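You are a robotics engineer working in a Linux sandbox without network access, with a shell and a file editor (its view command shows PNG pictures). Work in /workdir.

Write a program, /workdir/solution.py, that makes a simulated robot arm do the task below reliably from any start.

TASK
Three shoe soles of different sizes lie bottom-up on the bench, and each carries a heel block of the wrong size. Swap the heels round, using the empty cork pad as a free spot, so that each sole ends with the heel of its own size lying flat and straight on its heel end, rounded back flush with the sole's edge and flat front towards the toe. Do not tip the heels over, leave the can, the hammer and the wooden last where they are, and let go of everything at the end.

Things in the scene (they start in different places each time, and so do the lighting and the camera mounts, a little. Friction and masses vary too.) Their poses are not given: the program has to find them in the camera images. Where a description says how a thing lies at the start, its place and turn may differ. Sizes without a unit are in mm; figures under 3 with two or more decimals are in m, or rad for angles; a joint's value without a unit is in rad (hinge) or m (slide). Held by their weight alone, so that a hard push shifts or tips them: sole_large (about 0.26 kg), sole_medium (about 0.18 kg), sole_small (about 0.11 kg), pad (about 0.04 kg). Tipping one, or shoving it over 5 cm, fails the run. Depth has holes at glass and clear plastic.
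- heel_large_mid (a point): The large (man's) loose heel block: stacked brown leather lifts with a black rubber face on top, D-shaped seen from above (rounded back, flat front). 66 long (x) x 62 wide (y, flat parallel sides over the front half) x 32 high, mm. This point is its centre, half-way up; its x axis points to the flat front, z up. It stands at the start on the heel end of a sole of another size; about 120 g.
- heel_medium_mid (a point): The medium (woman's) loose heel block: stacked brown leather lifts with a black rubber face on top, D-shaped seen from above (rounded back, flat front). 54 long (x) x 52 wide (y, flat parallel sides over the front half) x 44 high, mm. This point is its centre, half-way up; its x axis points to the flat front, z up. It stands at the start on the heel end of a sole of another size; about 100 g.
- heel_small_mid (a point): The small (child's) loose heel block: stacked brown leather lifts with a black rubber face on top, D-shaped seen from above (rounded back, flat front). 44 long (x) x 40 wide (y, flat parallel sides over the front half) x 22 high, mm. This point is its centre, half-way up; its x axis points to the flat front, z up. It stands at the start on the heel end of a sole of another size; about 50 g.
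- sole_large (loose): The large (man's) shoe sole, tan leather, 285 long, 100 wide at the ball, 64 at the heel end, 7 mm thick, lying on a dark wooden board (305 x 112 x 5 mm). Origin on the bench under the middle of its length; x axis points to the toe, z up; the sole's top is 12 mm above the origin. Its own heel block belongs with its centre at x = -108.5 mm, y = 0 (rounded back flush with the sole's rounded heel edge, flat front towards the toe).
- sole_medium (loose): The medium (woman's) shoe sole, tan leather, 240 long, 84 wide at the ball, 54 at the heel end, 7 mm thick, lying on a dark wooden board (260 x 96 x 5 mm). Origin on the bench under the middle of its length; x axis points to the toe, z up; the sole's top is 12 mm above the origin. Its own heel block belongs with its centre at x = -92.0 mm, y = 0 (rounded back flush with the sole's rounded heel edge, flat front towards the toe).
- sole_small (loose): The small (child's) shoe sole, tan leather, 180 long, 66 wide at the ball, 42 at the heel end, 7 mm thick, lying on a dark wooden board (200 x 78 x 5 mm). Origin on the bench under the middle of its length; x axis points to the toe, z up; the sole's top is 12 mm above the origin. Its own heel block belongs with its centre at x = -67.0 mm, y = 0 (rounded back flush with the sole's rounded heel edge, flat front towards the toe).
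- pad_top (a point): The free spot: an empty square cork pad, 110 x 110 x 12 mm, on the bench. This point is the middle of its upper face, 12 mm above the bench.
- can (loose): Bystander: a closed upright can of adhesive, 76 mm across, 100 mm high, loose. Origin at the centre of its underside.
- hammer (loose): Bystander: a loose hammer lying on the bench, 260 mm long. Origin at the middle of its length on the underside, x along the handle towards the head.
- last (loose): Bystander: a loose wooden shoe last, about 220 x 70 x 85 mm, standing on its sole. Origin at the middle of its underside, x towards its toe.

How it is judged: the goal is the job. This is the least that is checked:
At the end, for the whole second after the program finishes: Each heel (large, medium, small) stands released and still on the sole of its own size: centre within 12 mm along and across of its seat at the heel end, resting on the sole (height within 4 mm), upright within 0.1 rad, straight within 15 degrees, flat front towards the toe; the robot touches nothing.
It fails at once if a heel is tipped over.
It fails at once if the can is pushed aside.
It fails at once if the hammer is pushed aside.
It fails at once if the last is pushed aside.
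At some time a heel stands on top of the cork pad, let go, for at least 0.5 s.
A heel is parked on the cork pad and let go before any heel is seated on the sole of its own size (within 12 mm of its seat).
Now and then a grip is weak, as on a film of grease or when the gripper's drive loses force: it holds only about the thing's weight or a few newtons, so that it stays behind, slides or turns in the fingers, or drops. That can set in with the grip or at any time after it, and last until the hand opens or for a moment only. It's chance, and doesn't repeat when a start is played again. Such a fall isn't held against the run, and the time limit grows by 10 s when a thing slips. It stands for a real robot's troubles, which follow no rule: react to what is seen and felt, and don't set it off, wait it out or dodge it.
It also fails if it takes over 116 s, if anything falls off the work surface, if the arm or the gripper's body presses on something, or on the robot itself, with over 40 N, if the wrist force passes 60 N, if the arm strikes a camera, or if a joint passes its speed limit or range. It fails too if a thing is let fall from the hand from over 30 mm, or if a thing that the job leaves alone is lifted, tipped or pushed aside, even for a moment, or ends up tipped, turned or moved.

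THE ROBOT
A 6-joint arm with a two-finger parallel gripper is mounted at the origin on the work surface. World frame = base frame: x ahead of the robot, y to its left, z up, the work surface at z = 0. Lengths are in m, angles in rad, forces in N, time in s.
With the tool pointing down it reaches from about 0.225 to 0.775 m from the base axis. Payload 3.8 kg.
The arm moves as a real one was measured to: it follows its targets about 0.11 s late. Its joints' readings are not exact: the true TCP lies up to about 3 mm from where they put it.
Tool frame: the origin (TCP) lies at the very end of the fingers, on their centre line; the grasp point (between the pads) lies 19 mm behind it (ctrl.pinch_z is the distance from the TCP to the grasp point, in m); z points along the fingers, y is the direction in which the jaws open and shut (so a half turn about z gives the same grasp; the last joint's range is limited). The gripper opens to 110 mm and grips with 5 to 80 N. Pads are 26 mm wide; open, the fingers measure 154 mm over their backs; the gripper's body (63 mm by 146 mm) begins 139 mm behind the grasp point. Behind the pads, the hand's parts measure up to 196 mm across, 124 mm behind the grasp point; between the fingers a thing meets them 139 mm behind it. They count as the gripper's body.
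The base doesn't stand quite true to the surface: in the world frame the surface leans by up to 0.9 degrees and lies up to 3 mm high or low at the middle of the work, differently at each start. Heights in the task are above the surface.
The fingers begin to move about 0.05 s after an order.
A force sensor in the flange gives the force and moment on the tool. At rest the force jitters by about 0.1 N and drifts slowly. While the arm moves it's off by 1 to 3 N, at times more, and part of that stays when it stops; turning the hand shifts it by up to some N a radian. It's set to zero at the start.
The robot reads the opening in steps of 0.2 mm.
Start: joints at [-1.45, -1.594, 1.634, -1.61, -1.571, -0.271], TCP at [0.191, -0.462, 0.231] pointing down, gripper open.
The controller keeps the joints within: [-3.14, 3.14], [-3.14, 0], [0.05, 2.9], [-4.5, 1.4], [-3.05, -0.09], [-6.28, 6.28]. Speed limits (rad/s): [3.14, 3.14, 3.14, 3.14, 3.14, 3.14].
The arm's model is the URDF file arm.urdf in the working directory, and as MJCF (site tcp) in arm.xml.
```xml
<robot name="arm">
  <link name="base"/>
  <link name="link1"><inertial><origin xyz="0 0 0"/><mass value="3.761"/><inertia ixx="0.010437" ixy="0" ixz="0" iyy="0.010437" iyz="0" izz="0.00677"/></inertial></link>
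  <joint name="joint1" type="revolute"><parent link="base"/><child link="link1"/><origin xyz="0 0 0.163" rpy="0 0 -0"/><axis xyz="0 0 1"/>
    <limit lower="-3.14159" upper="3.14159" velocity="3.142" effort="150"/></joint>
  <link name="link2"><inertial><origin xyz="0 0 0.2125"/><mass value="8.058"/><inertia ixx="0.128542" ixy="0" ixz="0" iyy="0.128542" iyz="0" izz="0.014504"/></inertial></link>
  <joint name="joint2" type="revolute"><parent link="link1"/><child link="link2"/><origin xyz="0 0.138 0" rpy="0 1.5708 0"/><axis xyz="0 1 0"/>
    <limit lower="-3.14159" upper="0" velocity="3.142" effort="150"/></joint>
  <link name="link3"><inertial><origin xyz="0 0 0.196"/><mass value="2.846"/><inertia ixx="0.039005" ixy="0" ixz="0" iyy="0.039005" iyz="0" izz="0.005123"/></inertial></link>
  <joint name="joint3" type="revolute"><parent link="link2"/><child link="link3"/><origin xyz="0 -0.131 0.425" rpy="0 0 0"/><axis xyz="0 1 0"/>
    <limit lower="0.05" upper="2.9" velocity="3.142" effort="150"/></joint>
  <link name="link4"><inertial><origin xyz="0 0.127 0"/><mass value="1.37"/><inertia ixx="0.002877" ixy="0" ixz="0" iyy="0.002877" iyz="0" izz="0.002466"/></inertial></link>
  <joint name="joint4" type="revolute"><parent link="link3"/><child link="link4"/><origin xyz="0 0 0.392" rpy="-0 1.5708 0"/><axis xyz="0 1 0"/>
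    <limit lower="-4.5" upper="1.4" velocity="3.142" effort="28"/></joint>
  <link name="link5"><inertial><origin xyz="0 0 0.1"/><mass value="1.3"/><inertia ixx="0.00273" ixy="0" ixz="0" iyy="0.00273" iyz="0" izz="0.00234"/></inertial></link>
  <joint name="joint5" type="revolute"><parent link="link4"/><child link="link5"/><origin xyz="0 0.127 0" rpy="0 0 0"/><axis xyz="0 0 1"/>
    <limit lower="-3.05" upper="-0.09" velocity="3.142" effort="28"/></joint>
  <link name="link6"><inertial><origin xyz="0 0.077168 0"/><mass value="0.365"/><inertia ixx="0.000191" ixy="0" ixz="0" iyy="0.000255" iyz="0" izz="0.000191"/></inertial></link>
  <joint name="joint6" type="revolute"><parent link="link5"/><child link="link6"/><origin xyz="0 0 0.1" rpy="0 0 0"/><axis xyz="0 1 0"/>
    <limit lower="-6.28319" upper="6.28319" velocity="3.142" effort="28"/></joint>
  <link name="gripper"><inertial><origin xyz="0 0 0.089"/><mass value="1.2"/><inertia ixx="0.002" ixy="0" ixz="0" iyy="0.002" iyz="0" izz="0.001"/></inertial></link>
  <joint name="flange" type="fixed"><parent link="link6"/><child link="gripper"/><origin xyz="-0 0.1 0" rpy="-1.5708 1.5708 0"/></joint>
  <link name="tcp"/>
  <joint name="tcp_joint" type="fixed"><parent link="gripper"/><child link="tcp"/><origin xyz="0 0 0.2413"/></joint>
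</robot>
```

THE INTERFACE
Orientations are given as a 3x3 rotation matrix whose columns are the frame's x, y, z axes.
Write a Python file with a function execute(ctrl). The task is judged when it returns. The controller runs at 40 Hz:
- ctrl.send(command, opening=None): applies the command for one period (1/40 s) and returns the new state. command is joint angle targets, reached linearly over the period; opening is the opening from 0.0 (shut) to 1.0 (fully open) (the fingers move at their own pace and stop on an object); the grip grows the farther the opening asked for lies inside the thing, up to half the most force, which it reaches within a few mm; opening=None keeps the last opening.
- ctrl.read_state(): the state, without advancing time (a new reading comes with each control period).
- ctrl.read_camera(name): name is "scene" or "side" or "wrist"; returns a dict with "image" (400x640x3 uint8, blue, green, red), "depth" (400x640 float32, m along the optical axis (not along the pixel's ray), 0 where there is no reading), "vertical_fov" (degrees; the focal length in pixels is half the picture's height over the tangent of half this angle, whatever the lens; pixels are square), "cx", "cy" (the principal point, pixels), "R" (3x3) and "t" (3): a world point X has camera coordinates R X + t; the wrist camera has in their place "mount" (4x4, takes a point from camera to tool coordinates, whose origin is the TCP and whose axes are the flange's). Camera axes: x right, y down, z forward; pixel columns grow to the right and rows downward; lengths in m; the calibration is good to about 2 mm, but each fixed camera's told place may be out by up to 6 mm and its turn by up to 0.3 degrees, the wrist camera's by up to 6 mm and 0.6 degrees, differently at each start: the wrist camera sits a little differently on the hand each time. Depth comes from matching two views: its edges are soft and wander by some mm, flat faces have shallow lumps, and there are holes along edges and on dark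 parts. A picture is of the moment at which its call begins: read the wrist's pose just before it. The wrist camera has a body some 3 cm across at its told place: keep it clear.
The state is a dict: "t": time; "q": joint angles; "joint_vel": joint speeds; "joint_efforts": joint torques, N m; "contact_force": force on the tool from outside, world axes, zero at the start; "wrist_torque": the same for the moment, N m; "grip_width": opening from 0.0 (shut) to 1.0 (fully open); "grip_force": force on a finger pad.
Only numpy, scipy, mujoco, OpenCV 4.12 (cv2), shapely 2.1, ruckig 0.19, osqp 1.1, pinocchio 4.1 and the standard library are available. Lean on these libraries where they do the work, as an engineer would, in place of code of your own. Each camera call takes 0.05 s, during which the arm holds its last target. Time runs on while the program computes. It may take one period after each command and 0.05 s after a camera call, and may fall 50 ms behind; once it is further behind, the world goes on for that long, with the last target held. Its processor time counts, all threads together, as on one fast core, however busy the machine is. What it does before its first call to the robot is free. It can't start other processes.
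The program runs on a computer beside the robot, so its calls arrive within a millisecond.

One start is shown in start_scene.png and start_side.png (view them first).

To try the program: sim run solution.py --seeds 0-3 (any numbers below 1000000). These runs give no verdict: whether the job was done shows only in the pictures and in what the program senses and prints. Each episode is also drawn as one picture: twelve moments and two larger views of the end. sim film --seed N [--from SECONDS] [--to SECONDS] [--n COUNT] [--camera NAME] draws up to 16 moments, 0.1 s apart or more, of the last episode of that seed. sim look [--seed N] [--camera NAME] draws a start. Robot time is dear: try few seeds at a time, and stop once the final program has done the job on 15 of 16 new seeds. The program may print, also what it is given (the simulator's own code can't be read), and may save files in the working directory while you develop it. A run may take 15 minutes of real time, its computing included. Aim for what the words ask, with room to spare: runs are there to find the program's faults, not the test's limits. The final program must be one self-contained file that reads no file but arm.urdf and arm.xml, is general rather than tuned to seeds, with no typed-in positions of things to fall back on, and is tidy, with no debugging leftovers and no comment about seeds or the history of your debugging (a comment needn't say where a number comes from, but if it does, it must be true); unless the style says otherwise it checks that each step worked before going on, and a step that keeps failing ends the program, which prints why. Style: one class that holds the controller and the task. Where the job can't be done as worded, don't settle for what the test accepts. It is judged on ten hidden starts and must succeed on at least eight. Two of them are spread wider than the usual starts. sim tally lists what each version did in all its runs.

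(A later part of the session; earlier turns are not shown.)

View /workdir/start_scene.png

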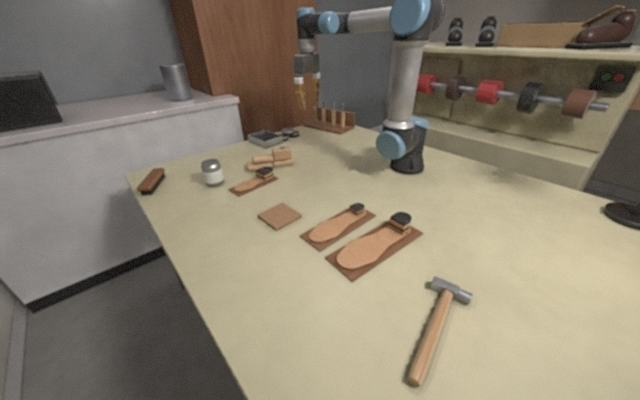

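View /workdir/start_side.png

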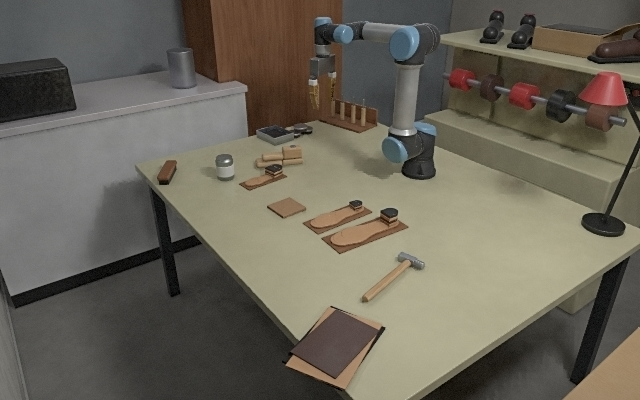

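```bash
cd /workdir; cat > solution.py <<'E'
"""Swap three heel blocks onto the soles of their own size, by way of a cork pad.

The wrist camera does all the seeing. A survey from above finds the soles, the pad and the
bystanders. Each heel is then measured from close by, gripped by its flat sides, carried low
round the other things while the camera watches the grip, and set down by touch. Every move is
checked by another look, and the next move is chosen from what was seen.

Poses are 4x4 matrices in the base frame. A heel's pose has its origin in the middle of its
underside and x towards its flat front. A "level" is a height above the bench.
"""
import itertools
from collections import Counter, namedtuple
from pathlib import Path
from types import SimpleNamespace

import cv2
import mujoco
import numpy as np
import ruckig
import shapely
from scipy import ndimage
from scipy.spatial.transform import Rotation

Heel = namedtuple("Heel", "length width height")
Sole = namedtuple("Sole", "length ball heel_end board_length board_width seat_x")

HEELS = {"large": Heel(0.066, 0.062, 0.032),
         "medium": Heel(0.054, 0.052, 0.044),
         "small": Heel(0.044, 0.040, 0.022)}
SOLES = {"large": Sole(0.285, 0.100, 0.064, 0.305, 0.112, -0.1085),
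         "medium": Sole(0.240, 0.084, 0.054, 0.260, 0.096, -0.092),
         "small": Sole(0.180, 0.066, 0.042, 0.200, 0.078, -0.067)}
BOARD_LEVEL = 0.005
TOP_LEVEL = 0.012           # upper faces of the soles and of the pad
PAD_SIDE = 0.110
RUBBER_THICKNESS = 0.004
PARKED_HEEL = "small"       # it is gripped twice, so take the narrowest and hardest to tip

PERIOD = 0.025
TIME_LIMIT = 116.0
JOINT_SPEED = 2.4
REACH = (0.235, 0.775)
STROKE = 0.110
FINGER_HALF_WIDTH = 0.013
FINGER_LENGTH = 0.122       # from the tip to the shoulder that the wrist camera sees
FINGER_BACK = 0.022         # thickness allowed for near the tip
FINGER_TAPER = 0.34         # thickness gained per length from the tip
DOWN = np.diag([-1.0, 1.0, -1.0, 1.0])  # the tool pointing down, its camera on the +x side

# Survey stations for the TCP: x, y, z and how far the hand looks outwards.
SURVEY = [(0.42, -0.35, 0.42, 0.0), (0.42, 0.0, 0.42, 0.0), (0.42, 0.35, 0.42, 0.0),
          (0.50, 0.28, 0.40, 0.35), (0.52, 0.0, 0.40, 0.35), (0.50, -0.28, 0.40, 0.35)]
MAP_ORIGIN = np.array([0.10, -0.80])
MAP_SHAPE = (225, 400)
MAP_CELL = 0.004

TRAVEL_LEVEL = 0.125        # of the fingertips, clear of everything on the bench
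CARRY_LEVELS = (0.021, 0.068, 0.115)  # of a carried heel: over the soles, the heels, everything
GRIP_AHEAD = 0.004          # of the heel's centre, near its centre of mass
GRIP_ABOVE = 0.006          # fingertips above the heel's underside
SQUEEZE = 0.007
TOUCH_FORCE = 3.0
CRASH_FORCE = 15.0
SEAT_TOLERANCE = (0.002, np.radians(2.5))
MAX_TRIES = 7
TOUCH_UP_TIME = 14.0


class Failure(Exception):
    """A step that could not be done."""


def pose_of(x=0.0, y=0.0, z=0.0, yaw=0.0, pitch=0.0):
    pose = np.eye(4)
    pose[:3, :3] = Rotation.from_euler("ZY", [yaw, pitch]).as_matrix()
    pose[:3, 3] = x, y, z
    return pose


def pose_on(point, normal, yaw):
    """The pose at a point with z along a normal and x heading as near to yaw as may be."""
    y = np.cross(normal, [np.cos(yaw), np.sin(yaw), 0.0])
    y /= np.linalg.norm(y)
    pose = np.eye(4)
    pose[:3] = np.column_stack([np.cross(y, normal), y, normal, point])
    return pose


def yaw_of(pose):
    return np.arctan2(pose[1, 0], pose[0, 0])


def wrap(angle):
    return (angle + np.pi) % (2 * np.pi) - np.pi


def transform(pose, points):
    return points @ pose[:3, :3].T + pose[:3, 3]


def raised(pose, height):
    return pose_of(z=height) @ pose


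def fit_plane(points, bands, plane):
    """Improve plane = (a, b, c), z = a x + b y + c, on the points within ever narrower bands."""
    design = np.column_stack([points[:, :2], np.ones(len(points))])
    for band in bands:
        near = np.abs(design @ plane - points[:, 2]) < band
        if near.sum() < 20:
            break
        plane = np.linalg.lstsq(design[near], points[near, 2], rcond=None)[0]
    return plane


def normal_of(plane):
    normal = np.array([-plane[0], -plane[1], 1.0])
    return normal / np.linalg.norm(normal)


def rectangle(length, width):
    return shapely.box(-length / 2, -width / 2, length / 2, width / 2)


def heel_shape(size):
    length, width, _ = HEELS[size]
    centre = (width - length) / 2
    arc = np.linspace(np.pi / 2, 3 * np.pi / 2, 33)
    back = np.column_stack([centre + width / 2 * np.cos(arc), width / 2 * np.sin(arc)])
    return shapely.Polygon([*back, (length / 2, -width / 2), (length / 2, width / 2)])


def board_shape(size):
    return rectangle(SOLES[size].board_length, SOLES[size].board_width)


def placed(shape, pose):
    return shapely.transform(shape, lambda xy: xy @ pose[:2, :2].T + pose[:2, 3])


def outline(shape, spacing):
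    """Points along a shape's edge, and their outward normals."""
    ring = shapely.orient_polygons(shape).exterior
    along = np.arange(0.0, ring.length, spacing)
    points = shapely.get_coordinates(shapely.line_interpolate_point(ring, along))
    tangents = np.roll(points, -1, axis=0) - np.roll(points, 1, axis=0)
    lengths = np.linalg.norm(tangents, axis=1)
    smooth = lengths > 1.96 * spacing
    return points[smooth], (tangents[:, ::-1] * [1, -1] / lengths[:, None])[smooth]


def best_match(field, template, weight, yaws):
    """Slide and turn a square template over a field, both indexed by x and then y.

    Returns the least mean squared difference, the cell under the template's centre and the yaw.
    """
    half = template.shape[0] // 2
    field = cv2.copyMakeBorder(field, half, half, half, half, cv2.BORDER_REPLICATE)
    best = (np.inf, None, None)
    for yaw in yaws:
        turn = cv2.getRotationMatrix2D((half, half), np.degrees(yaw), 1.0)
        t, w = (cv2.warpAffine(np.float32(a), turn, template.shape) for a in (template, weight))
        cost = cv2.matchTemplate(field, t, cv2.TM_SQDIFF, mask=w) / np.sum(w * w)
        cell = np.unravel_index(np.argmin(cost), cost.shape)
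        if cost[cell] < best[0]:
            best = (float(cost[cell]), np.array(cell), yaw)
    return best


class HeelSwap:
    def __init__(self, ctrl):
        self.ctrl = ctrl
        self.model = mujoco.MjModel.from_xml_path(str(Path("arm.xml").resolve()))
        self.data = mujoco.MjData(self.model)
        cv2.setNumThreads(1)
        self.state = ctrl.read_state()
        self.joints = np.array(self.state["q"])     # as last commanded
        self.tool = self.forward(self.joints)       # as last commanded
        self.gap = STROKE                           # as last commanded
        self.mount_shift = np.zeros(3)
        self.bench = np.zeros(3)                    # plane of the bench in the latest view
        self.soles, self.heels = {}, {}
        self.pad = None
        self.bystanders = np.empty((0, 3))          # x, y and level of points on them

    # ---- The task

    def run(self):
        self.calibrate_camera()
        self.survey()
        for _ in range(MAX_TRIES):
            self.transfer(PARKED_HEEL, None)
            if self.is_parked(PARKED_HEEL):
                break
        else:
            raise Failure(f"could not park the {PARKED_HEEL} heel on the pad")
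        tries = Counter()
        while size := self.next_heel():
            tries[size] += 1
            if tries[size] > MAX_TRIES:
                raise Failure(f"could not seat the {size} heel in {MAX_TRIES} tries")
            self.transfer(size, size)
        self.say("all three heels are seated")

    def next_heel(self):
        """The heel furthest from its seat among those whose seat is free; None when done."""
        astray = [size for size in HEELS if not self.is_seated(size)]
        if not astray:
            return None
        free = [size for size in astray if self.seat_is_free(size)]
        if not free:
            raise Failure("the seats of the remaining heels are blocked")
        if self.state["t"] > TIME_LIMIT - TOUCH_UP_TIME and all(
                np.hypot(*self.seat_error(size)[:2]) < 0.02 for size in astray):
            raise Failure(f"no time is left to straighten the heels: {', '.join(astray)}")
        return max(free, key=lambda size: np.hypot(*self.seat_error(size)[:2]))

    def transfer(self, size, sole):
        """Try once to move a heel onto a sole, or the pad if sole is None; see where it ends."""
        self.say(f"moving the {size} heel to {'its sole' if sole else 'the pad'}")
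        self.inspect(size)
        goal = self.seat(sole) if sole else self.parking_pose(size)
        if self.grip(size):
            self.set_down(size, *self.carry(size, goal))
        self.let_go(size)
        self.inspect(size)
        if sole:
            along, across, turn = self.seat_error(size)
            self.say(f"the {size} heel is {along * 1e3:+.1f} mm along, {across * 1e3:+.1f} mm "
                     f"across and {np.degrees(turn):+.1f} degrees from its seat")

    def seat(self, size):
        return self.soles[size] @ pose_of(x=SOLES[size].seat_x, z=TOP_LEVEL)

    def seat_error(self, size):
        error = np.linalg.inv(self.seat(size)) @ self.heels[size]
        return error[0, 3], error[1, 3], yaw_of(error)

    def is_seated(self, size):
        along, across, turn = self.seat_error(size)
        return (np.hypot(along, across) < SEAT_TOLERANCE[0] and abs(turn) < SEAT_TOLERANCE[1]
                and self.is_upright(self.heels[size]))

    def is_parked(self, size):
        return self.is_upright(self.heels[size]) and placed(
            rectangle(PAD_SIDE, PAD_SIDE), self.pad).contains(self.footprint(size))

    def is_upright(self, pose):
        return pose[:3, 2] @ normal_of(self.bench) > np.cos(0.07)

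    def seat_is_free(self, size):
        seat = placed(heel_shape(size), self.seat(size))
        return all(seat.distance(self.footprint(other)) > 0.01 for other in HEELS if other != size)

    def footprint(self, size):
        return placed(heel_shape(size), self.heels[size])

    def supports(self):
        """The outlines of the boards and the pad."""
        return shapely.union_all([placed(rectangle(PAD_SIDE, PAD_SIDE), self.pad)] + [
            placed(board_shape(size), pose) for size, pose in self.soles.items()])

    def level_of(self, points):
        return points[..., 2] - points[..., :2] @ self.bench[:2] - self.bench[2]

    def flat_pose(self, xy, yaw, level):
        point = [*xy, self.bench @ [*xy, 1.0] + level]
        return pose_on(point, normal_of(self.bench), yaw)

    def say(self, message):
        print(f"{self.state['t']:6.1f} s  {message}")

    # ---- Handling a heel

    def inspect(self, size):
        """Measure a heel from close above, and the sole that it stands on."""
        for level, radius in ((TRAVEL_LEVEL, 0.04), (TRAVEL_LEVEL, 0.12), (0.25, 0.25), (0.4, 0.4)):
            self.go_over(self.heels[size], level)
            view = self.look()
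            found = self.find_heel(view, size, self.heels[size], radius)
            if found is None:
                continue
            moved = np.linalg.norm(found[:2, 3] - self.heels[size][:2, 3])
            self.heels[size] = found
            if level > TRAVEL_LEVEL or moved > 0.02:
                self.go_over(found, TRAVEL_LEVEL)
                view = self.look()
                found = self.find_heel(view, size, found, 0.04)
                if found is None:
                    continue
                self.heels[size] = found
            for sole in SOLES:
                if np.linalg.norm(self.seat(sole)[:2, 3] - found[:2, 3]) < 0.05:
                    self.measure_sole([view], sole)
            return
        raise Failure(f"cannot see the {size} heel standing with its rubber face up")

    def grip(self, size):
        """Close the fingers on a heel's flat sides; False if that did not work."""
        heel, width = self.heels[size], HEELS[size].width
        tool = heel @ pose_of(x=GRIP_AHEAD, z=GRIP_ABOVE) @ DOWN
        gap = self.free_gap(size, heel)
        fingers = rectangle(2 * FINGER_HALF_WIDTH + 0.006, gap + 2 * FINGER_BACK)
        if placed(fingers, tool).intersects(self.supports()):
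            tool = raised(tool, max(0.0, TOP_LEVEL + 0.003 - self.level_of(tool[:3, 3])))
        self.gap = gap
        self.move(tool @ pose_of(z=-HEELS[size].height - 0.012), 0.25)
        self.wait(0.1)
        if not self.move(tool, 0.09, self.force_watch(8.0)):
            self.say("the fingers met something on the way down")
            return False
        self.wait(0.15)
        self.move_fingers(width - SQUEEZE)
        if abs(self.width() - width) > 0.003:
            self.say(f"the fingers stopped at {self.width() * 1e3:.1f} mm, not on the heel's sides")
            return False
        return True

    def carry(self, size, goal):
        """Take the gripped heel over the goal, or over the nearest flat spot if it slips.

        Returns the x, y and yaw at which to set it down, and the level of the ground there.
        """
        start = self.heels[size]
        in_hand = np.linalg.inv(self.tool) @ start
        route, level = self.plan_route(size, start, goal)
        tools = [self.flat_pose(spot[:2], spot[2], level) @ np.linalg.inv(in_hand) for spot in route]
        watch = self.grip_watch(size, in_hand)
        if (self.move(tools[0], 0.06, watch) and self.wait(0.1, watch)
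                and self.follow(tools, 0.2, watch, acceleration=0.5)):
            return route[-1], TOP_LEVEL
        self.say(f"the {size} heel moved in the fingers")
        here = np.argmin([np.linalg.norm(tool[:3, 3] - self.tool[:3, 3]) for tool in tools])
        if here == 0 or not self.is_holding(size):
            return route[here], self.level_of(start[:3, 3])
        supports, obstacles = self.supports(), self.obstacles(size)
        grounds = {0: self.level_of(start[:3, 3]), len(route) - 1: TOP_LEVEL}
        for i, spot in enumerate(route[1:-1], 1):
            outline_there = placed(heel_shape(size), pose_of(*spot[:2], yaw=spot[2]))
            if outline_there.distance(supports) > 0.005 and self.clearance(
                    size, spot[None], 0.0, HEELS[size].width + 0.02, obstacles)[0] > 0.005:
                grounds[i] = 0.0
        there = min(grounds, key=lambda i: np.linalg.norm(route[i, :2] - route[here, :2]))
        if there != here:
            leg = tools[here:there + 1] if there > here else tools[there:here + 1][::-1]
            self.follow(leg, 0.1, lambda: not self.is_holding(size), acceleration=0.5)
        return route[there], grounds[there]

    def set_down(self, size, spot, ground):
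        """Stand the heel on a spot, allowing for how it is seen to sit in the fingers."""
        self.wait(0.15)
        in_hand = pose_of(z=GRIP_ABOVE) @ DOWN @ pose_of(x=-GRIP_AHEAD)
        if not self.is_holding(size):
            return
        view = self.look(finger_end=GRIP_ABOVE - HEELS[size].height)
        seen = self.find_heel(view, size, view.tool @ in_hand, 0.04, yaw_range=0.5)
        if seen is None:
            self.say(f"cannot make out the {size} heel in the fingers")
        else:
            in_hand = np.linalg.inv(view.tool) @ seen
        target = self.flat_pose(spot[:2], spot[2], ground) @ np.linalg.inv(in_hand)
        drop = self.tool[2, 3] - target[2, 3]
        self.move(raised(target, np.clip(drop, 0.0, 0.005)), 0.06, self.force_watch(8.0))
        self.wait(0.15)
        if not self.move(raised(target, -0.003), 0.008, self.force_watch(TOUCH_FORCE)):
            return
        self.say("felt no firm touch while setting the heel down")

    def let_go(self, size):
        """Open the fingers as far as there is room and draw them up clear of the heel."""
        beneath = self.tool @ DOWN @ pose_of(x=-GRIP_AHEAD)
        self.heels[size] = self.flat_pose(beneath[:2, 3], yaw_of(beneath), TOP_LEVEL)
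        self.move_fingers(max(self.gap, self.free_gap(size, self.heels[size])))
        self.move(self.tool @ pose_of(z=-HEELS[size].height - 0.005), 0.15)

    def width(self):
        return self.state["grip_width"] * STROKE

    def is_holding(self, size):
        return self.width() > HEELS[size].width - SQUEEZE / 2

    def force_watch(self, limit):
        """A test for a change in the force on the hand from what it is now."""
        rest = np.array(self.state["contact_force"])
        return lambda: np.linalg.norm(self.state["contact_force"] - rest) > limit

    def grip_watch(self, size, in_hand):
        """A test for the heel leaving, sliding or turning in the fingers, or for a collision."""
        length, _, height = HEELS[size]
        marks = transform(in_hand, np.array([[0.3 * length, 0, height], [-0.25 * length, 0, height]]))
        crash = self.force_watch(CRASH_FORCE)

        def mark_depths():
            shot = self.ctrl.read_camera("wrist")
            pixels = self.project(self.lens_of(shot, np.eye(4)), marks).round().astype(int)
            patches = [shot["depth"][v - 6:v + 7, u - 10:u + 11] for u, v in pixels]
            return np.array([np.median(p[p > 0]) if np.mean(p > 0) > 0.2 else np.nan for p in patches])

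        first, firm, last_look = mark_depths(), self.state["grip_force"], self.state["t"]

        def slipped():
            nonlocal last_look
            if not self.is_holding(size) or self.state["grip_force"] < 0.3 * firm or crash():
                return True
            if self.state["t"] < last_look + 0.25:
                return False
            last_look = self.state["t"]
            return bool(np.any(np.abs(mark_depths() - first) > 0.003))

        return slipped

    # ---- Keeping clear

    def obstacles(self, size):
        """Points (x, y, level) on everything that the hand and this heel must not touch."""
        points = [self.bystanders]
        for other in HEELS.keys() - {size}:
            rim = shapely.get_coordinates(self.footprint(other).segmentize(0.008))
            points.append(np.column_stack([rim, np.full(len(rim), TOP_LEVEL + HEELS[other].height)]))
        return np.vstack(points)

    def clearance(self, size, spots, level, gap, obstacles):
        """Sideways room round a heel and the fingers beside it, at each spot (x, y, yaw)."""
        obstacles = obstacles[obstacles[:, 2] > level - 0.008]
        offset = obstacles[None, :, :2] - spots[:, None, :2]
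        cos, sin = np.cos(spots[:, 2:]), np.sin(spots[:, 2:])
        x = offset[..., 0] * cos + offset[..., 1] * sin
        y = offset[..., 1] * cos - offset[..., 0] * sin

        def distance(dx, dy):
            return np.hypot(np.maximum(dx, 0), np.maximum(dy, 0)) + np.minimum(np.maximum(dx, dy), 0)

        back = np.maximum(FINGER_BACK, FINGER_TAPER * (np.minimum(obstacles[:, 2], 0.14) - level))
        to_fingers = distance(np.abs(x - GRIP_AHEAD) - FINGER_HALF_WIDTH, np.abs(y) - gap / 2 - back)
        to_heel = distance(np.abs(x) - HEELS[size].length / 2, np.abs(y) - HEELS[size].width / 2)
        return np.minimum(to_fingers, to_heel).min(axis=1, initial=1.0)

    def free_gap(self, size, heel):
        """The opening that shares the room beside a heel between it and its neighbours."""
        width = HEELS[size].width
        spot = np.array([[*heel[:2, 3], yaw_of(heel)]])
        room = self.clearance(size, spot, self.level_of(heel[:3, 3]), width, self.obstacles(size))[0]
        return width + 2 * np.clip(room / 2, 0.003, 0.010)

    def parking_pose(self, size):
        """The middle of the pad, with the heel turned no more than the fingers' room asks."""
        turns = np.radians(np.arange(-90, 91, 10))
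        spots = np.array([[*self.pad[:2, 3], yaw_of(self.seat(size)) + turn] for turn in turns])
        room = self.clearance(size, spots, TOP_LEVEL, HEELS[size].width, self.obstacles(size))
        spot = spots[np.argmax(np.minimum(room, 0.03) - 0.005 * np.abs(turns))]
        return self.flat_pose(spot[:2], spot[2], TOP_LEVEL)

    def plan_route(self, size, start, goal):
        """The spots (x, y, yaw) and the level of a curve to the goal, low and over bare bench."""
        obstacles, supports = self.obstacles(size), self.supports().buffer(HEELS[size].width / 2)
        a, b = start[:2, 3], goal[:2, 3]
        u = np.linspace(0, 1, 60)[:, None]
        yaws = self.unwound_yaw(start) + (self.unwound_yaw(goal) - self.unwound_yaw(start)) * (
            u * u * (3 - 2 * u))
        curves = []
        for pull_a, pull_b in itertools.product((0.0, 0.1, 0.2, 0.3), repeat=2):
            xy = ((1 - u) ** 3 * a + 3 * (1 - u) ** 2 * u * (a - pull_a * start[:2, 0])
                  + 3 * (1 - u) * u ** 2 * (b - pull_b * goal[:2, 0]) + u ** 3 * b)
            if np.hypot(*xy.T).min() > min(REACH[0] + 0.03, np.hypot(*a), np.hypot(*b)) - 0.001:
                line = shapely.LineString(xy)
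                curves.append((line.length + 2 * line.intersection(supports).length, np.hstack([xy, yaws])))
        for level in CARRY_LEVELS:
            for _, route in sorted(curves, key=lambda curve: curve[0]):
                room = self.clearance(size, route, level, HEELS[size].width, obstacles)
                from_ends = np.linalg.norm(route[:, None, :2] - route[[0, -1], :2], axis=2)
                needed = np.min(np.maximum(room[[0, -1]] - 0.003, 0.002) + 0.1 * from_ends, axis=1)
                if np.all(room > np.minimum(needed, 0.018)):
                    return route, level
        raise Failure(f"found no clear route for the {size} heel")

    @staticmethod
    def unwound_yaw(pose):
        """A pose's yaw, counted so that the wrist stays within a half turn of facing outwards."""
        outwards = np.arctan2(pose[1, 3], pose[0, 3])
        return outwards + wrap(yaw_of(pose) - outwards)

    # ---- Seeing

    def calibrate_camera(self):
        """Find the wrist camera's true place from where it sees the open fingers."""
        shifts = []
        for _ in range(2):
            shot = self.ctrl.read_camera("wrist")
            points = self.cloud(self.lens_of(shot, np.eye(4)), shot["depth"])[shot["depth"] > 0]
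            points = points[points[:, 2] < 0]
            shift = np.zeros(3)
            for band in (0.012, 0.005, 0.003):
                x, y, z = (points + shift).T
                outside = np.abs(y) - self.width() / 2
                low = (z > -0.07) & (z < -0.025)
                inner = low & (np.abs(x) < 0.005) & (np.abs(outside) < band)
                front = low & (np.abs(x + FINGER_HALF_WIDTH) < band) & (outside > 0.003) & (outside < 0.009)
                shoulder = ((np.abs(z + FINGER_LENGTH) < band) & (np.abs(x + 0.007) < 0.004)
                            & (np.abs(outside - 0.006) < 0.003))
                faces = [x[front], y[inner & (y > 0)], y[inner & (y < 0)], z[shoulder]]
                x, left, right, z = (np.median(f) if len(f) > 20 else np.nan for f in faces)
                step = np.array([x + FINGER_HALF_WIDTH, (left + right) / 2, z + FINGER_LENGTH])
                shift -= np.nan_to_num(step)
            if np.isnan(step).any() or np.abs(shift).max() > 0.012:
                raise Failure("the wrist camera does not see the fingers where they should be")
            shifts.append(shift)
        self.mount_shift = np.mean(shifts, axis=0)

    def lens_of(self, shot, tool):
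        return SimpleNamespace(
            pose=tool @ pose_of(*self.mount_shift) @ shot["mount"],
            focal=shot["depth"].shape[0] / 2 / np.tan(np.radians(shot["vertical_fov"]) / 2),
            centre=np.array([shot["cx"], shot["cy"]]))

    @staticmethod
    def project(lens, points):
        local = transform(np.linalg.inv(lens.pose), points)
        return local[..., :2] / local[..., 2:] * lens.focal + lens.centre

    @staticmethod
    def cloud(lens, depth):
        v, u = np.indices(depth.shape)
        rays = np.dstack([(u - lens.centre[0]) / lens.focal, (v - lens.centre[1]) / lens.focal,
                          np.ones(depth.shape)])
        return transform(lens.pose, rays * depth[..., None])

    def sample(self, view, picture, points, outside):
        """A picture's values where a 2D array of points falls in it."""
        pixels = np.float32(self.project(view.lens, points))
        return cv2.remap(np.float32(picture), pixels, None, cv2.INTER_LINEAR, borderValue=outside)

    def look(self, finger_end=0.0):
        """Take a wrist picture at rest. The fingers hide what lies beyond tool z = finger_end."""
        self.settle()
        tool = self.forward(self.state["q"])
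        shot = self.ctrl.read_camera("wrist")
        lens, depth = self.lens_of(shot, tool), shot["depth"]
        hand = np.uint8((depth > 0) & (depth < 0.11))
        for side in (-1, 1):
            corners = [(x, side * (self.width() / 2 + back), z)
                       for x in (-FINGER_HALF_WIDTH, FINGER_HALF_WIDTH) for z in (finger_end, -0.16)
                       for back in (0.0, 0.004 - (FINGER_TAPER + 0.04) * z)]
            pixels = self.project(lens, transform(tool, np.array(corners)))
            cv2.fillConvexPoly(hand, cv2.convexHull(np.int32(pixels.round())), 1)
        hidden = cv2.dilate(hand, np.ones((7, 7), np.uint8)) > 0
        valid = (depth > 0) & (cv2.dilate(hand, np.ones((19, 19), np.uint8)) == 0)
        points = self.cloud(lens, depth)
        some = points[::4, ::4][valid[::4, ::4]]
        levels = self.level_of(some)
        levels = levels[np.abs(levels) < 0.025]
        if len(levels) < 500:
            raise Failure("the wrist camera does not see the bench")
        guess = self.bench + [0.0, 0.0, np.percentile(levels, 30)]
        self.bench = fit_plane(some, (0.004, 0.003, 0.002, 0.002, 0.002), guess)
        level = self.level_of(points)
        blue, green, red = cv2.split(np.log(cv2.GaussianBlur(np.float32(shot["image"]), (0, 0), 0.7) + 8))
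        warmth = red - blue
        warmth -= np.median(warmth[valid & (np.abs(level) < 0.002)])
        return SimpleNamespace(lens=lens, tool=tool, points=points, level=level, bench=self.bench,
                               hidden=hidden, valid=valid, warmth=warmth, redness=red - green)

    def survey(self):
        """Map the bench from above and find the soles, their heels, the pad and the bystanders."""
        views = [self.look()]
        for x, y, z, outwards in SURVEY:
            self.move(pose_of(x, y, z, pitch=-outwards) @ DOWN, 0.6)
            views.append(self.look())
        levels = self.level_map(views)
        cells = MAP_ORIGIN + (np.moveaxis(np.indices(MAP_SHAPE), 0, -1) + 0.5) * MAP_CELL
        self.bench = np.mean([view.bench for view in views], axis=0)
        for size in SOLES:
            self.soles[size] = self.locate(levels, cells, f"{size} sole", *self.sole_template(size))
            self.measure_sole(views, size)
        self.pad = self.locate(levels, cells, "pad", *self.pad_template())

        tops = {}
        for sole in SOLES:
            near = np.linalg.norm(cells - self.seat(sole)[:2, 3], axis=2) < 0.05
            top = np.percentile(levels[near], 93)
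            tops[sole] = top - TOP_LEVEL, cells[near & (levels > top - 0.006)].mean(axis=0)
        order = min(itertools.permutations(HEELS), key=lambda sizes: sum(
            (tops[sole][0] - HEELS[size].height) ** 2 for sole, size in zip(SOLES, sizes)))
        for sole, size in zip(SOLES, order):
            if abs(tops[sole][0] - HEELS[size].height) > 0.006:
                raise Failure(f"cannot tell which heel stands on the {sole} sole")
            self.heels[size] = self.flat_pose(tops[sole][1], yaw_of(self.soles[sole]), TOP_LEVEL)
            self.say(f"the {sole} sole carries the {size} heel")

        known = shapely.union_all([self.supports().buffer(0.008)]
                                  + [self.footprint(size).buffer(0.016) for size in HEELS])
        other = (levels > 0.009) & (np.linalg.norm(cells, axis=2) > 0.16)
        other[other] = ~shapely.contains_xy(known, *cells[other].T)
        other = ndimage.binary_opening(other, np.ones((2, 2)))
        self.bystanders = np.column_stack([cells[other], levels[other]])

    @staticmethod
    def level_map(views):
        """Levels on a grid: the median over the views, with gaps filled from their rims."""
        layers = []
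        for view in views:
            smooth = cv2.morphologyEx(np.float32(np.where(view.valid, view.level, 0)),
                                      cv2.MORPH_CLOSE, np.ones((3, 3), np.uint8))
            keep = view.valid & (view.level > -0.01) & (view.level < 0.2)
            cell = np.floor((view.points[keep][:, :2] - MAP_ORIGIN) / MAP_CELL).astype(int)
            inside = np.all((cell >= 0) & (cell < MAP_SHAPE), axis=1)
            index = np.ravel_multi_index(cell[inside].T, MAP_SHAPE)
            count = np.bincount(index, minlength=np.prod(MAP_SHAPE))
            total = np.bincount(index, view.level[keep][inside], np.prod(MAP_SHAPE))
            layers.append(np.ma.array(total / np.maximum(count, 1), mask=count == 0))
        merged = np.ma.median(np.ma.array(layers), axis=0).reshape(MAP_SHAPE)
        distance, nearest = ndimage.distance_transform_edt(merged.mask, return_indices=True)
        return np.where(distance * MAP_CELL < 0.03, merged.data[tuple(nearest)], 0.0)

    @staticmethod
    def template_grid(radius, cell):
        half = int(np.ceil(radius / cell))
        return (np.indices((2 * half + 1, 2 * half + 1)) - half) * cell

    def sole_template(self, size):
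        """Rough levels of a sole on its board with some heel on it, their weights and the yaws."""
        sole = SOLES[size]
        x, y = self.template_grid(np.hypot(sole.board_length, sole.board_width) / 2 + 0.016, MAP_CELL)
        width = np.interp(x / sole.length, [-0.5, -0.42, -0.05, 0.2, 0.42, 0.5],
                          [0, sole.heel_end, sole.heel_end, sole.ball, 0.75 * sole.ball, 0])
        from_seat = np.hypot(x - sole.seat_x, y)
        levels = np.select([from_seat < 0.012, np.abs(y) < width / 2,
                            shapely.contains_xy(board_shape(size), x, y)], [0.02, TOP_LEVEL, BOARD_LEVEL])
        weight = (shapely.contains_xy(board_shape(size).buffer(0.012), x, y)
                  & ((from_seat < 0.012) | (from_seat > 0.05)))
        return levels, weight, np.radians(np.arange(0, 360, 6))

    def pad_template(self):
        x, y = self.template_grid(PAD_SIDE, MAP_CELL)
        outside = np.maximum(np.abs(x), np.abs(y)) - PAD_SIDE / 2
        return TOP_LEVEL * (outside < 0), outside < 0.012, np.radians(np.arange(0, 90, 6))

    def locate(self, levels, cells, name, template, weight, yaws):
        cost, cell, yaw = best_match(np.float32(np.minimum(levels, 0.02)), template, weight, yaws)
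        if np.sqrt(cost) > 0.004:
            raise Failure(f"cannot find the {name}")
        return self.flat_pose(cells[tuple(cell)], yaw, 0.0)

    def measure_sole(self, views, size):
        """Fit a sole's pose to the colour edge between its board and the bench."""
        pose = self.soles[size]
        pose = self.flat_pose(pose[:2, 3], yaw_of(pose), BOARD_LEVEL)
        pictures = [(view, -view.redness, view.hidden | (view.valid & (view.level > 0.018))) for view in views]
        pose, length = self.fit_outline(pictures, board_shape(size), pose, BOARD_LEVEL, (0.012, 0.005, 0.003))
        if length < 0.1:
            raise Failure(f"cannot make out the edges of the {size} sole's board")
        self.soles[size] = pose @ pose_of(z=-BOARD_LEVEL)

    def find_heel(self, view, size, guess, radius, yaw_range=np.pi):
        """A heel's pose from its black rubber face within a radius of a guess, or None."""
        shape, height = heel_shape(size), HEELS[size].height
        rubber = (view.warmth < -0.13) & ~view.hidden & (~view.valid | (view.level > 0.015))
        labels, count = ndimage.label(cv2.morphologyEx(np.uint8(rubber), cv2.MORPH_OPEN, np.ones((5, 5), np.uint8)))
        x, y = self.template_grid(0.055, 0.001)
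        template = shapely.contains_xy(shape, x, y)
        yaws = np.arange(-yaw_range, yaw_range, np.radians(6))
        best = (0.3, None)
        for label in 1 + np.flatnonzero(np.bincount(labels.ravel())[1:] > 300):
            blob = labels == label
            points = view.points[(cv2.erode(np.uint8(blob), np.ones((9, 9), np.uint8)) > 0) & view.valid]
            if len(points) < 60:
                continue
            centre = np.median(points, axis=0)
            if np.linalg.norm(centre[:2] - guess[:2, 3]) > radius:
                continue
            plane = fit_plane(points, (0.03, 0.006, 0.003, 0.002), np.array([0.0, 0.0, centre[2]]))
            face = pose_on([*centre[:2], plane @ [*centre[:2], 1.0]], normal_of(plane), yaw_of(guess))
            if self.is_upright(face):
                face = pose_on(face[:3, 3], normal_of(self.bench), yaw_of(guess))
            grid = transform(face, np.dstack([x, y, np.zeros(x.shape)]))
            seen = self.sample(view, np.where(view.hidden, 0.5, blob), grid, 0.5)
            _, cell, yaw = best_match(seen, template, np.ones(x.shape), yaws)
            face = face @ pose_of(x[tuple(cell)], y[tuple(cell)], yaw=yaw)
            face, length = self.fit_outline([(view, view.warmth, view.hidden)], shape, face,
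                                            RUBBER_THICKNESS, (0.004, 0.0025, 0.002))
            if length / shape.length > best[0]:
                best = (length / shape.length, face @ pose_of(z=-height))
        return best[1]

    def fit_outline(self, pictures, shape, pose, thickness, bands):
        """Shift and turn the upper face of a slab onto edges at which a picture rises outwards.

        Each picture comes with its view and a mask of the pixels not to use. Returns the pose and
        the length of edge that agrees with it.
        """
        spacing = 0.002
        points, normals = outline(shape, spacing)
        rows = np.column_stack([normals, points[:, 0] * normals[:, 1] - points[:, 1] * normals[:, 0]])
        for band in bands:
            steps = np.linspace(-band, band, 41)
            design, offsets = [], []
            for view, picture, unusable in pictures:
                eye = transform(np.linalg.inv(pose), view.lens.pose[:3, 3])
                side_shows = np.sum((eye[:2] - points) * normals, axis=1) > 0
                xy = points[:, None] + steps[:, None] * normals[:, None]
                z = np.broadcast_to(-thickness * side_shows[:, None], xy.shape[:2])
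                probes = transform(pose, np.dstack([xy, z]))
                profile = self.sample(view, picture, probes, 0.0)
                slope = ndimage.gaussian_filter1d(profile, 2.0, axis=1, order=1, mode="nearest")
                peak = np.argmax(slope, axis=1)
                good = ((self.sample(view, unusable, probes, 1.0).max(axis=1) == 0)
                        & (np.ptp(profile, axis=1) > 0.08) & (peak > 2) & (peak < len(steps) - 3))
                design.append(rows[good])
                offsets.append(steps[peak[good]])
            design, offsets = np.vstack(design), np.concatenate(offsets)
            change = np.zeros(3)
            for _ in range(8):
                weighted = design.T / (1 + ((offsets - design @ change) / (band / 4)) ** 2)
                change = np.linalg.solve(weighted @ design + np.diag([0.3, 0.3, 1e-4]), weighted @ offsets)
            pose = pose @ pose_of(*change[:2], yaw=change[2])
        return pose, spacing * np.sum(np.abs(offsets - design @ change) < 0.001)

    # ---- Moving

    def forward(self, joints):
        self.data.qpos[:] = joints
        mujoco.mj_kinematics(self.model, self.data)
        pose = np.eye(4)
        pose[:3, :3] = self.data.site("tcp").xmat.reshape(3, 3)
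        pose[:3, 3] = self.data.site("tcp").xpos
        return pose

    def inverse(self, tool, joints):
        """The joint angles for a tool pose, found from nearby ones."""
        jacobian = np.zeros((6, 6))
        for _ in range(30):
            pose = self.forward(joints)
            error = np.concatenate([tool[:3, 3] - pose[:3, 3],
                                    Rotation.from_matrix(tool[:3, :3] @ pose[:3, :3].T).as_rotvec()])
            if np.abs(error).max() < 1e-5:
                low, high = self.model.jnt_range.T
                if np.all((joints > low + 0.03) & (joints < high - 0.03)):
                    return joints
                break
            mujoco.mj_comPos(self.model, self.data)
            mujoco.mj_jacSite(self.model, self.data, jacobian[:3], jacobian[3:], self.model.site("tcp").id)
            step = np.linalg.solve(jacobian, error)
            joints = joints + step * min(1.0, 0.3 / np.abs(step).max())
        raise Failure(f"the arm cannot reach {tool[:3, 3].round(3)}")

    def go_over(self, heel, level):
        """Take the open hand to where the camera sees a heel and the end of a board behind it."""
        rise = TRAVEL_LEVEL - self.level_of(self.tool[:3, 3])
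        if rise > 0.005:
            self.move(raised(self.tool, rise), 0.3)
        self.gap = STROKE
        above = self.flat_pose(heel[:2, 3], yaw_of(heel), level) @ pose_of(x=-0.045)
        radius = np.hypot(*above[:2, 3])
        above[:2, 3] *= np.clip(radius, REACH[0], REACH[1] - 0.5 * (level - TRAVEL_LEVEL)) / radius
        now = self.tool @ DOWN
        yaws = np.linspace(self.unwound_yaw(now), self.unwound_yaw(above), 12)
        if abs(yaws[-1] - yaws[0]) < 2.5:
            self.move(above @ DOWN, 0.5)
        else:
            points = np.linspace(now[:3, 3], above[:3, 3], len(yaws))
            self.follow([pose_on(p, above[:3, 2], yaw) @ DOWN for p, yaw in zip(points, yaws)], 0.5)

    def move(self, tool, speed, watch=None):
        """Move the tool along a straight line; False if the watch stopped it."""
        turn = Rotation.from_matrix(tool[:3, :3] @ self.tool[:3, :3].T).as_rotvec()
        tools = []
        for share in np.linspace(0, 1, 25):
            pose = np.eye(4)
            pose[:3, :3] = Rotation.from_rotvec(share * turn).as_matrix() @ self.tool[:3, :3]
            pose[:3, 3] = (1 - share) * self.tool[:3, 3] + share * tool[:3, 3]
            tools.append(pose)
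        return self.follow(tools, speed, watch)

    def follow(self, tools, speed, watch=None, acceleration=1.5):
        """Move smoothly through closely spaced tool poses; False if the watch stopped it."""
        path = [self.joints]
        for tool in tools:
            path.append(self.inverse(tool, path[-1]))
        path = np.array(path)
        positions = np.array([tool[:3, 3] for tool in [self.tool, *tools]])
        steps = np.maximum(np.linalg.norm(np.diff(positions, axis=0), axis=1),
                           np.abs(np.diff(path, axis=0)).max(axis=1) * min(speed, 0.4) / JOINT_SPEED * 1.5)
        along = np.concatenate([[0.0], np.cumsum(steps + 1e-9)])
        request, timing = ruckig.InputParameter(1), ruckig.Trajectory(1)
        request.target_position = [along[-1]]
        request.max_velocity, request.max_acceleration = [speed], [acceleration]
        request.max_jerk = [8 * acceleration]
        ruckig.Ruckig(1).calculate(request, timing)
        self.wait(PERIOD)
        start, elapsed = self.state["t"], 0.0
        while elapsed < timing.duration:
            elapsed = min(self.ctrl.read_state()["t"] - start + PERIOD, elapsed + 3 * PERIOD, timing.duration)
            distance = timing.at_time(elapsed)[0][0]
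            self.command(np.array([np.interp(distance, along, joint) for joint in path.T]))
            if watch and watch():
                self.halt()
                return False
        return True

    def halt(self):
        """Stop where the arm is, allowing it the short run-out of its speed."""
        self.command(self.state["q"] + 0.05 * self.state["joint_vel"])
        self.wait(0.1)

    def command(self, joints):
        self.joints = joints
        self.tool = self.forward(joints)
        self.state = self.ctrl.send(joints, self.gap / STROKE)

    def wait(self, seconds, watch=None):
        for _ in range(round(seconds / PERIOD)):
            self.command(self.joints)
            if watch and watch():
                return False
        return True

    def settle(self):
        """Wait for the arm to catch up with its target and for the fingers to stand still."""
        for _ in range(40):
            width = self.width()
            self.wait(PERIOD)
            if np.abs(self.state["q"] - self.joints).max() < 4e-4 and abs(self.width() - width) < 3e-4:
                break

    def move_fingers(self, gap):
        """Open or close gently, and wait for the fingers to stop."""
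        for self.gap in np.linspace(self.gap, gap, 2 + int(abs(gap - self.gap) / (0.07 * PERIOD))):
            self.wait(PERIOD)
        self.wait(0.15)
        self.settle()


def execute(ctrl):
    task = HeelSwap(ctrl)
    try:
        task.run()
    except Failure as failure:
        task.say(f"stopped: {failure}")
E
cat > devtail.py <<'E'

# ---------------- development logging
import pickle, time
class Rec:
    def __init__(s, c): s.c=c; s.log=[]; s.shot=None
    def read_state(s): return s.c.read_state()
    def send(s,q,o=None):
        st=s.c.send(q,o); s.log.append((st['t'],*st['contact_force'],st['grip_width']*110,st['grip_force'],*st['q'])); return st
    def read_camera(s,n): s.shot=s.c.read_camera(n); return s.shot
class Dev(HeelSwap):
    looks=[]; fits=[]
    def look(s,finger_end=0.0):
        b=s.bench; v=super().look(finger_end); v.i=len(s.looks)
        s.looks.append(dict(shot=s.ctrl.shot,state=s.state,fe=finger_end,bench=b,shift=s.mount_shift)); return v
    def fit_outline(s,pictures,shape,pose,th,bands):
        p,l=super().fit_outline(pictures,shape,pose,th,bands)
        s.fits.append(([v[0].i for v in pictures],np.array(shape.exterior.coords),p,l/shape.length)); return p,l
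    def find_heel(s,view,size,guess,radius,yaw_range=np.pi):
        p=super().find_heel(view,size,guess,radius,yaw_range)
        s.looks[view.i]['find']=(size,guess,radius,yaw_range)
        if p is None: s.say('   [not found]')
        else:
            s.last=np.linalg.inv(view.tool)@p
            if VERBOSE or yaw_range<1: s.say(f'   [{size} lvl {s.level_of(p[:3,3])*1e3:.1f} tilt {np.degrees(np.arccos(min(1,p[:3,2]@normal_of(s.bench)))):.1f} q {s.fits[-1][3]:.2f} hand {(s.last[:3,3]*1e3).round(1)} {np.degrees(yaw_of(DOWN@s.last)):.1f}]')
        return p
    def plan_route(s,size,a,b):
        r,l=super().plan_route(size,a,b); room=s.clearance(size,r,l,HEELS[size].width,s.obstacles(size))
        s.say(f'   [route {shapely.LineString(r[:,:2]).length:.2f} lvl {l} room {room[0]*1e3:.0f} {room.min()*1e3:.0f} {room[-1]*1e3:.0f} F {s.state["grip_force"]:.0f} w {s.width()*1e3:.1f}]'); return r,l
    def set_down(s,*a):
        super().set_down(*a); p=s.forward(s.state['q'])@s.last
        s.say(f'   [down lvl {s.level_of(p[:3,3])*1e3:.1f} Fz {s.state["contact_force"][2]:.1f}]')
    def locate(s,levels,cells,name,*a):
        s.levels=levels; return super().locate(levels,cells,name,*a)
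VERBOSE=False
def execute(ctrl):
    r=Rec(ctrl); t=Dev(r)
    try: t.run()
    except Failure as f: t.say(f'stopped: {f}')
    finally:
        n=f'data/r_{time.time():.2f}.pkl'; print(n,'shift',(t.mount_shift*1e3).round(1))
        pickle.dump(dict(looks=t.looks,fits=t.fits,log=np.array(r.log),levels=getattr(t,'levels',None),by=t.bystanders),open(n,'wb'))
E
cat > dev.sh <<'E'
cat solution.py devtail.py > dev.py; sim run dev.py --seeds $1
E
sed -i 's/^VERBOSE=False/VERBOSE=True/' devtail.py; sh dev.sh 8
```

```text
seed 8: ran (84.8 s, 9.47 s of it while the program computed)
  peaks (forces smoothed over 0.04 s; joint_speed as a share of its limit): {'wrist_N': 6.64, 'joint_speed': 0.48}
  printed:
       8.1 s  the large sole carries the medium heel
       8.1 s  the medium sole carries the small heel
       8.1 s  the small sole carries the large heel
       8.1 s  moving the small heel to the pad
      13.3 s     [small lvl 11.9 tilt 0.0 q 0.68 hand [-42.9   0.5 113.7] 1.3]
      15.9 s     [route 0.19 lvl 0.021 room 193 78 78 F 3 w 39.3]
      16.6 s  the small heel moved in the fingers
      16.8 s     [small lvl 12.0 tilt 0.0 q 0.34 hand [ 1.7  1.  14.8] 25.2]
      17.9 s  felt no firm touch while setting the heel down
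      17.9 s     [down lvl 9.5 Fz -0.2]
      20.3 s     [small lvl 11.9 tilt 0.0 q 0.60 hand [-47.3  -0.2 113.4] 6.4]
      20.3 s  moving the small heel to the pad
      21.4 s     [small lvl 12.0 tilt 0.0 q 0.57 hand [-45.3   1.  113. ] -4.6]
      24.0 s     [route 0.19 lvl 0.021 room 204 78 78 F 40 w 37.0]
      26.1 s     [not found]
      26.1 s  cannot make out the small heel in the fingers
      27.6 s     [down lvl -95.4 Fz 2.9]
      30.0 s     [small lvl 11.9 tilt 0.0 q 0.60 hand [-46.4   1.2 113.4] 3.0]
      30.0 s  moving the medium heel to its sole
      31.9 s     [medium lvl 11.8 tilt 0.0 q 0.58 hand [-46.2   1.7 111.7] -5.7]
      34.6 s     [route 0.28 lvl 0.021 room 148 113 117 F 40 w 50.1]
      37.1 s  the medium heel moved in the fingers
      37.3 s     [medium lvl 11.9 tilt 0.0 q 0.40 hand [ 5.7  1.5 15.1] -1.2]
      38.3 s  felt no firm touch while setting the heel down
      38.3 s     [down lvl 9.5 Fz 0.7]
      40.8 s     [medium lvl 11.9 tilt 0.0 q 0.64 hand [-46.1   1.  113.5] 2.7]
      40.8 s  the medium heel is +2.1 mm along, -1.7 mm across and +4.0 degrees from its seat
      40.8 s  moving the large heel to its sole
      42.7 s     [large lvl 11.9 tilt 0.0 q 0.55 hand [-43.3   3.  110.6] -6.0]
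      45.3 s     [route 0.23 lvl 0.021 room 132 132 192 F 40 w 59.5]
      47.6 s     [large lvl 22.7 tilt 0.0 q 0.37 hand [4.6 1.5 5.8] -1.1]
      49.0 s     [down lvl 11.9 Fz 4.8]
      51.5 s     [large lvl 11.9 tilt 0.0 q 0.65 hand [-45.2   0.9 113.4] 0.5]
      51.5 s  the large heel is +0.3 mm along, -1.3 mm across and +1.6 degrees from its seat
      51.5 s  moving the small heel to its sole
      53.4 s     [small lvl 11.9 tilt 0.0 q 0.49 hand [-45.7   1.1 114.6] -2.2]
      56.1 s     [route 0.75 lvl 0.021 room 78 23 141 F 40 w 37.0]
      61.1 s     [not found]
      61.1 s  cannot make out the small heel in the fingers
      62.4 s     [down lvl -97.0 Fz 2.7]
      64.8 s     [small lvl 11.9 tilt 0.0 q 0.60 hand [-45.5   1.3 113.4] 0.8]
      64.8 s  the small heel is +0.1 mm along, +0.1 mm across and +1.2 degrees from its seat
      64.8 s  moving the medium heel to its sole
      66.9 s     [medium lvl 11.8 tilt 0.0 q 0.79 hand [-43.8   1.6 115.4] -3.2]
      69.6 s     [route 0.00 lvl 0.021 room 182 182 182 F 40 w 49.9]
      70.6 s     [medium lvl 20.9 tilt 0.0 q 0.34 hand [4.2 2.1 5.7] -1.4]
      72.0 s     [down lvl 11.8 Fz 2.2]
      74.5 s     [medium lvl 11.9 tilt 0.0 q 0.63 hand [-46.9   1.5 113.5] 2.2]
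      74.5 s  the medium heel is +1.6 mm along, -1.5 mm across and +3.6 degrees from its seat
      74.5 s  moving the medium heel to its sole
      75.4 s     [medium lvl 11.9 tilt 0.0 q 0.76 hand [-44.8   1.4 113.1] -2.5]
      78.2 s     [route 0.00 lvl 0.021 room 183 182 182 F 40 w 49.9]
      79.2 s     [medium lvl 20.9 tilt 0.0 q 0.34 hand [4.2 2.  5.8] -1.2]
      80.6 s     [down lvl 11.8 Fz 2.6]
      83.1 s     [medium lvl 11.9 tilt 0.0 q 0.66 hand [-46.    1.8 113.5] 0.7]
      83.1 s  the medium heel is +0.7 mm along, -1.0 mm across and +2.0 degrees from its seat
      83.1 s  all three heels are seated
    data/r_1799218319.43.pkl shift [-1.9 -2.   3. ]
seed 8 drawn, picture: /workdir/pics/film_5_8.png
1 run
```

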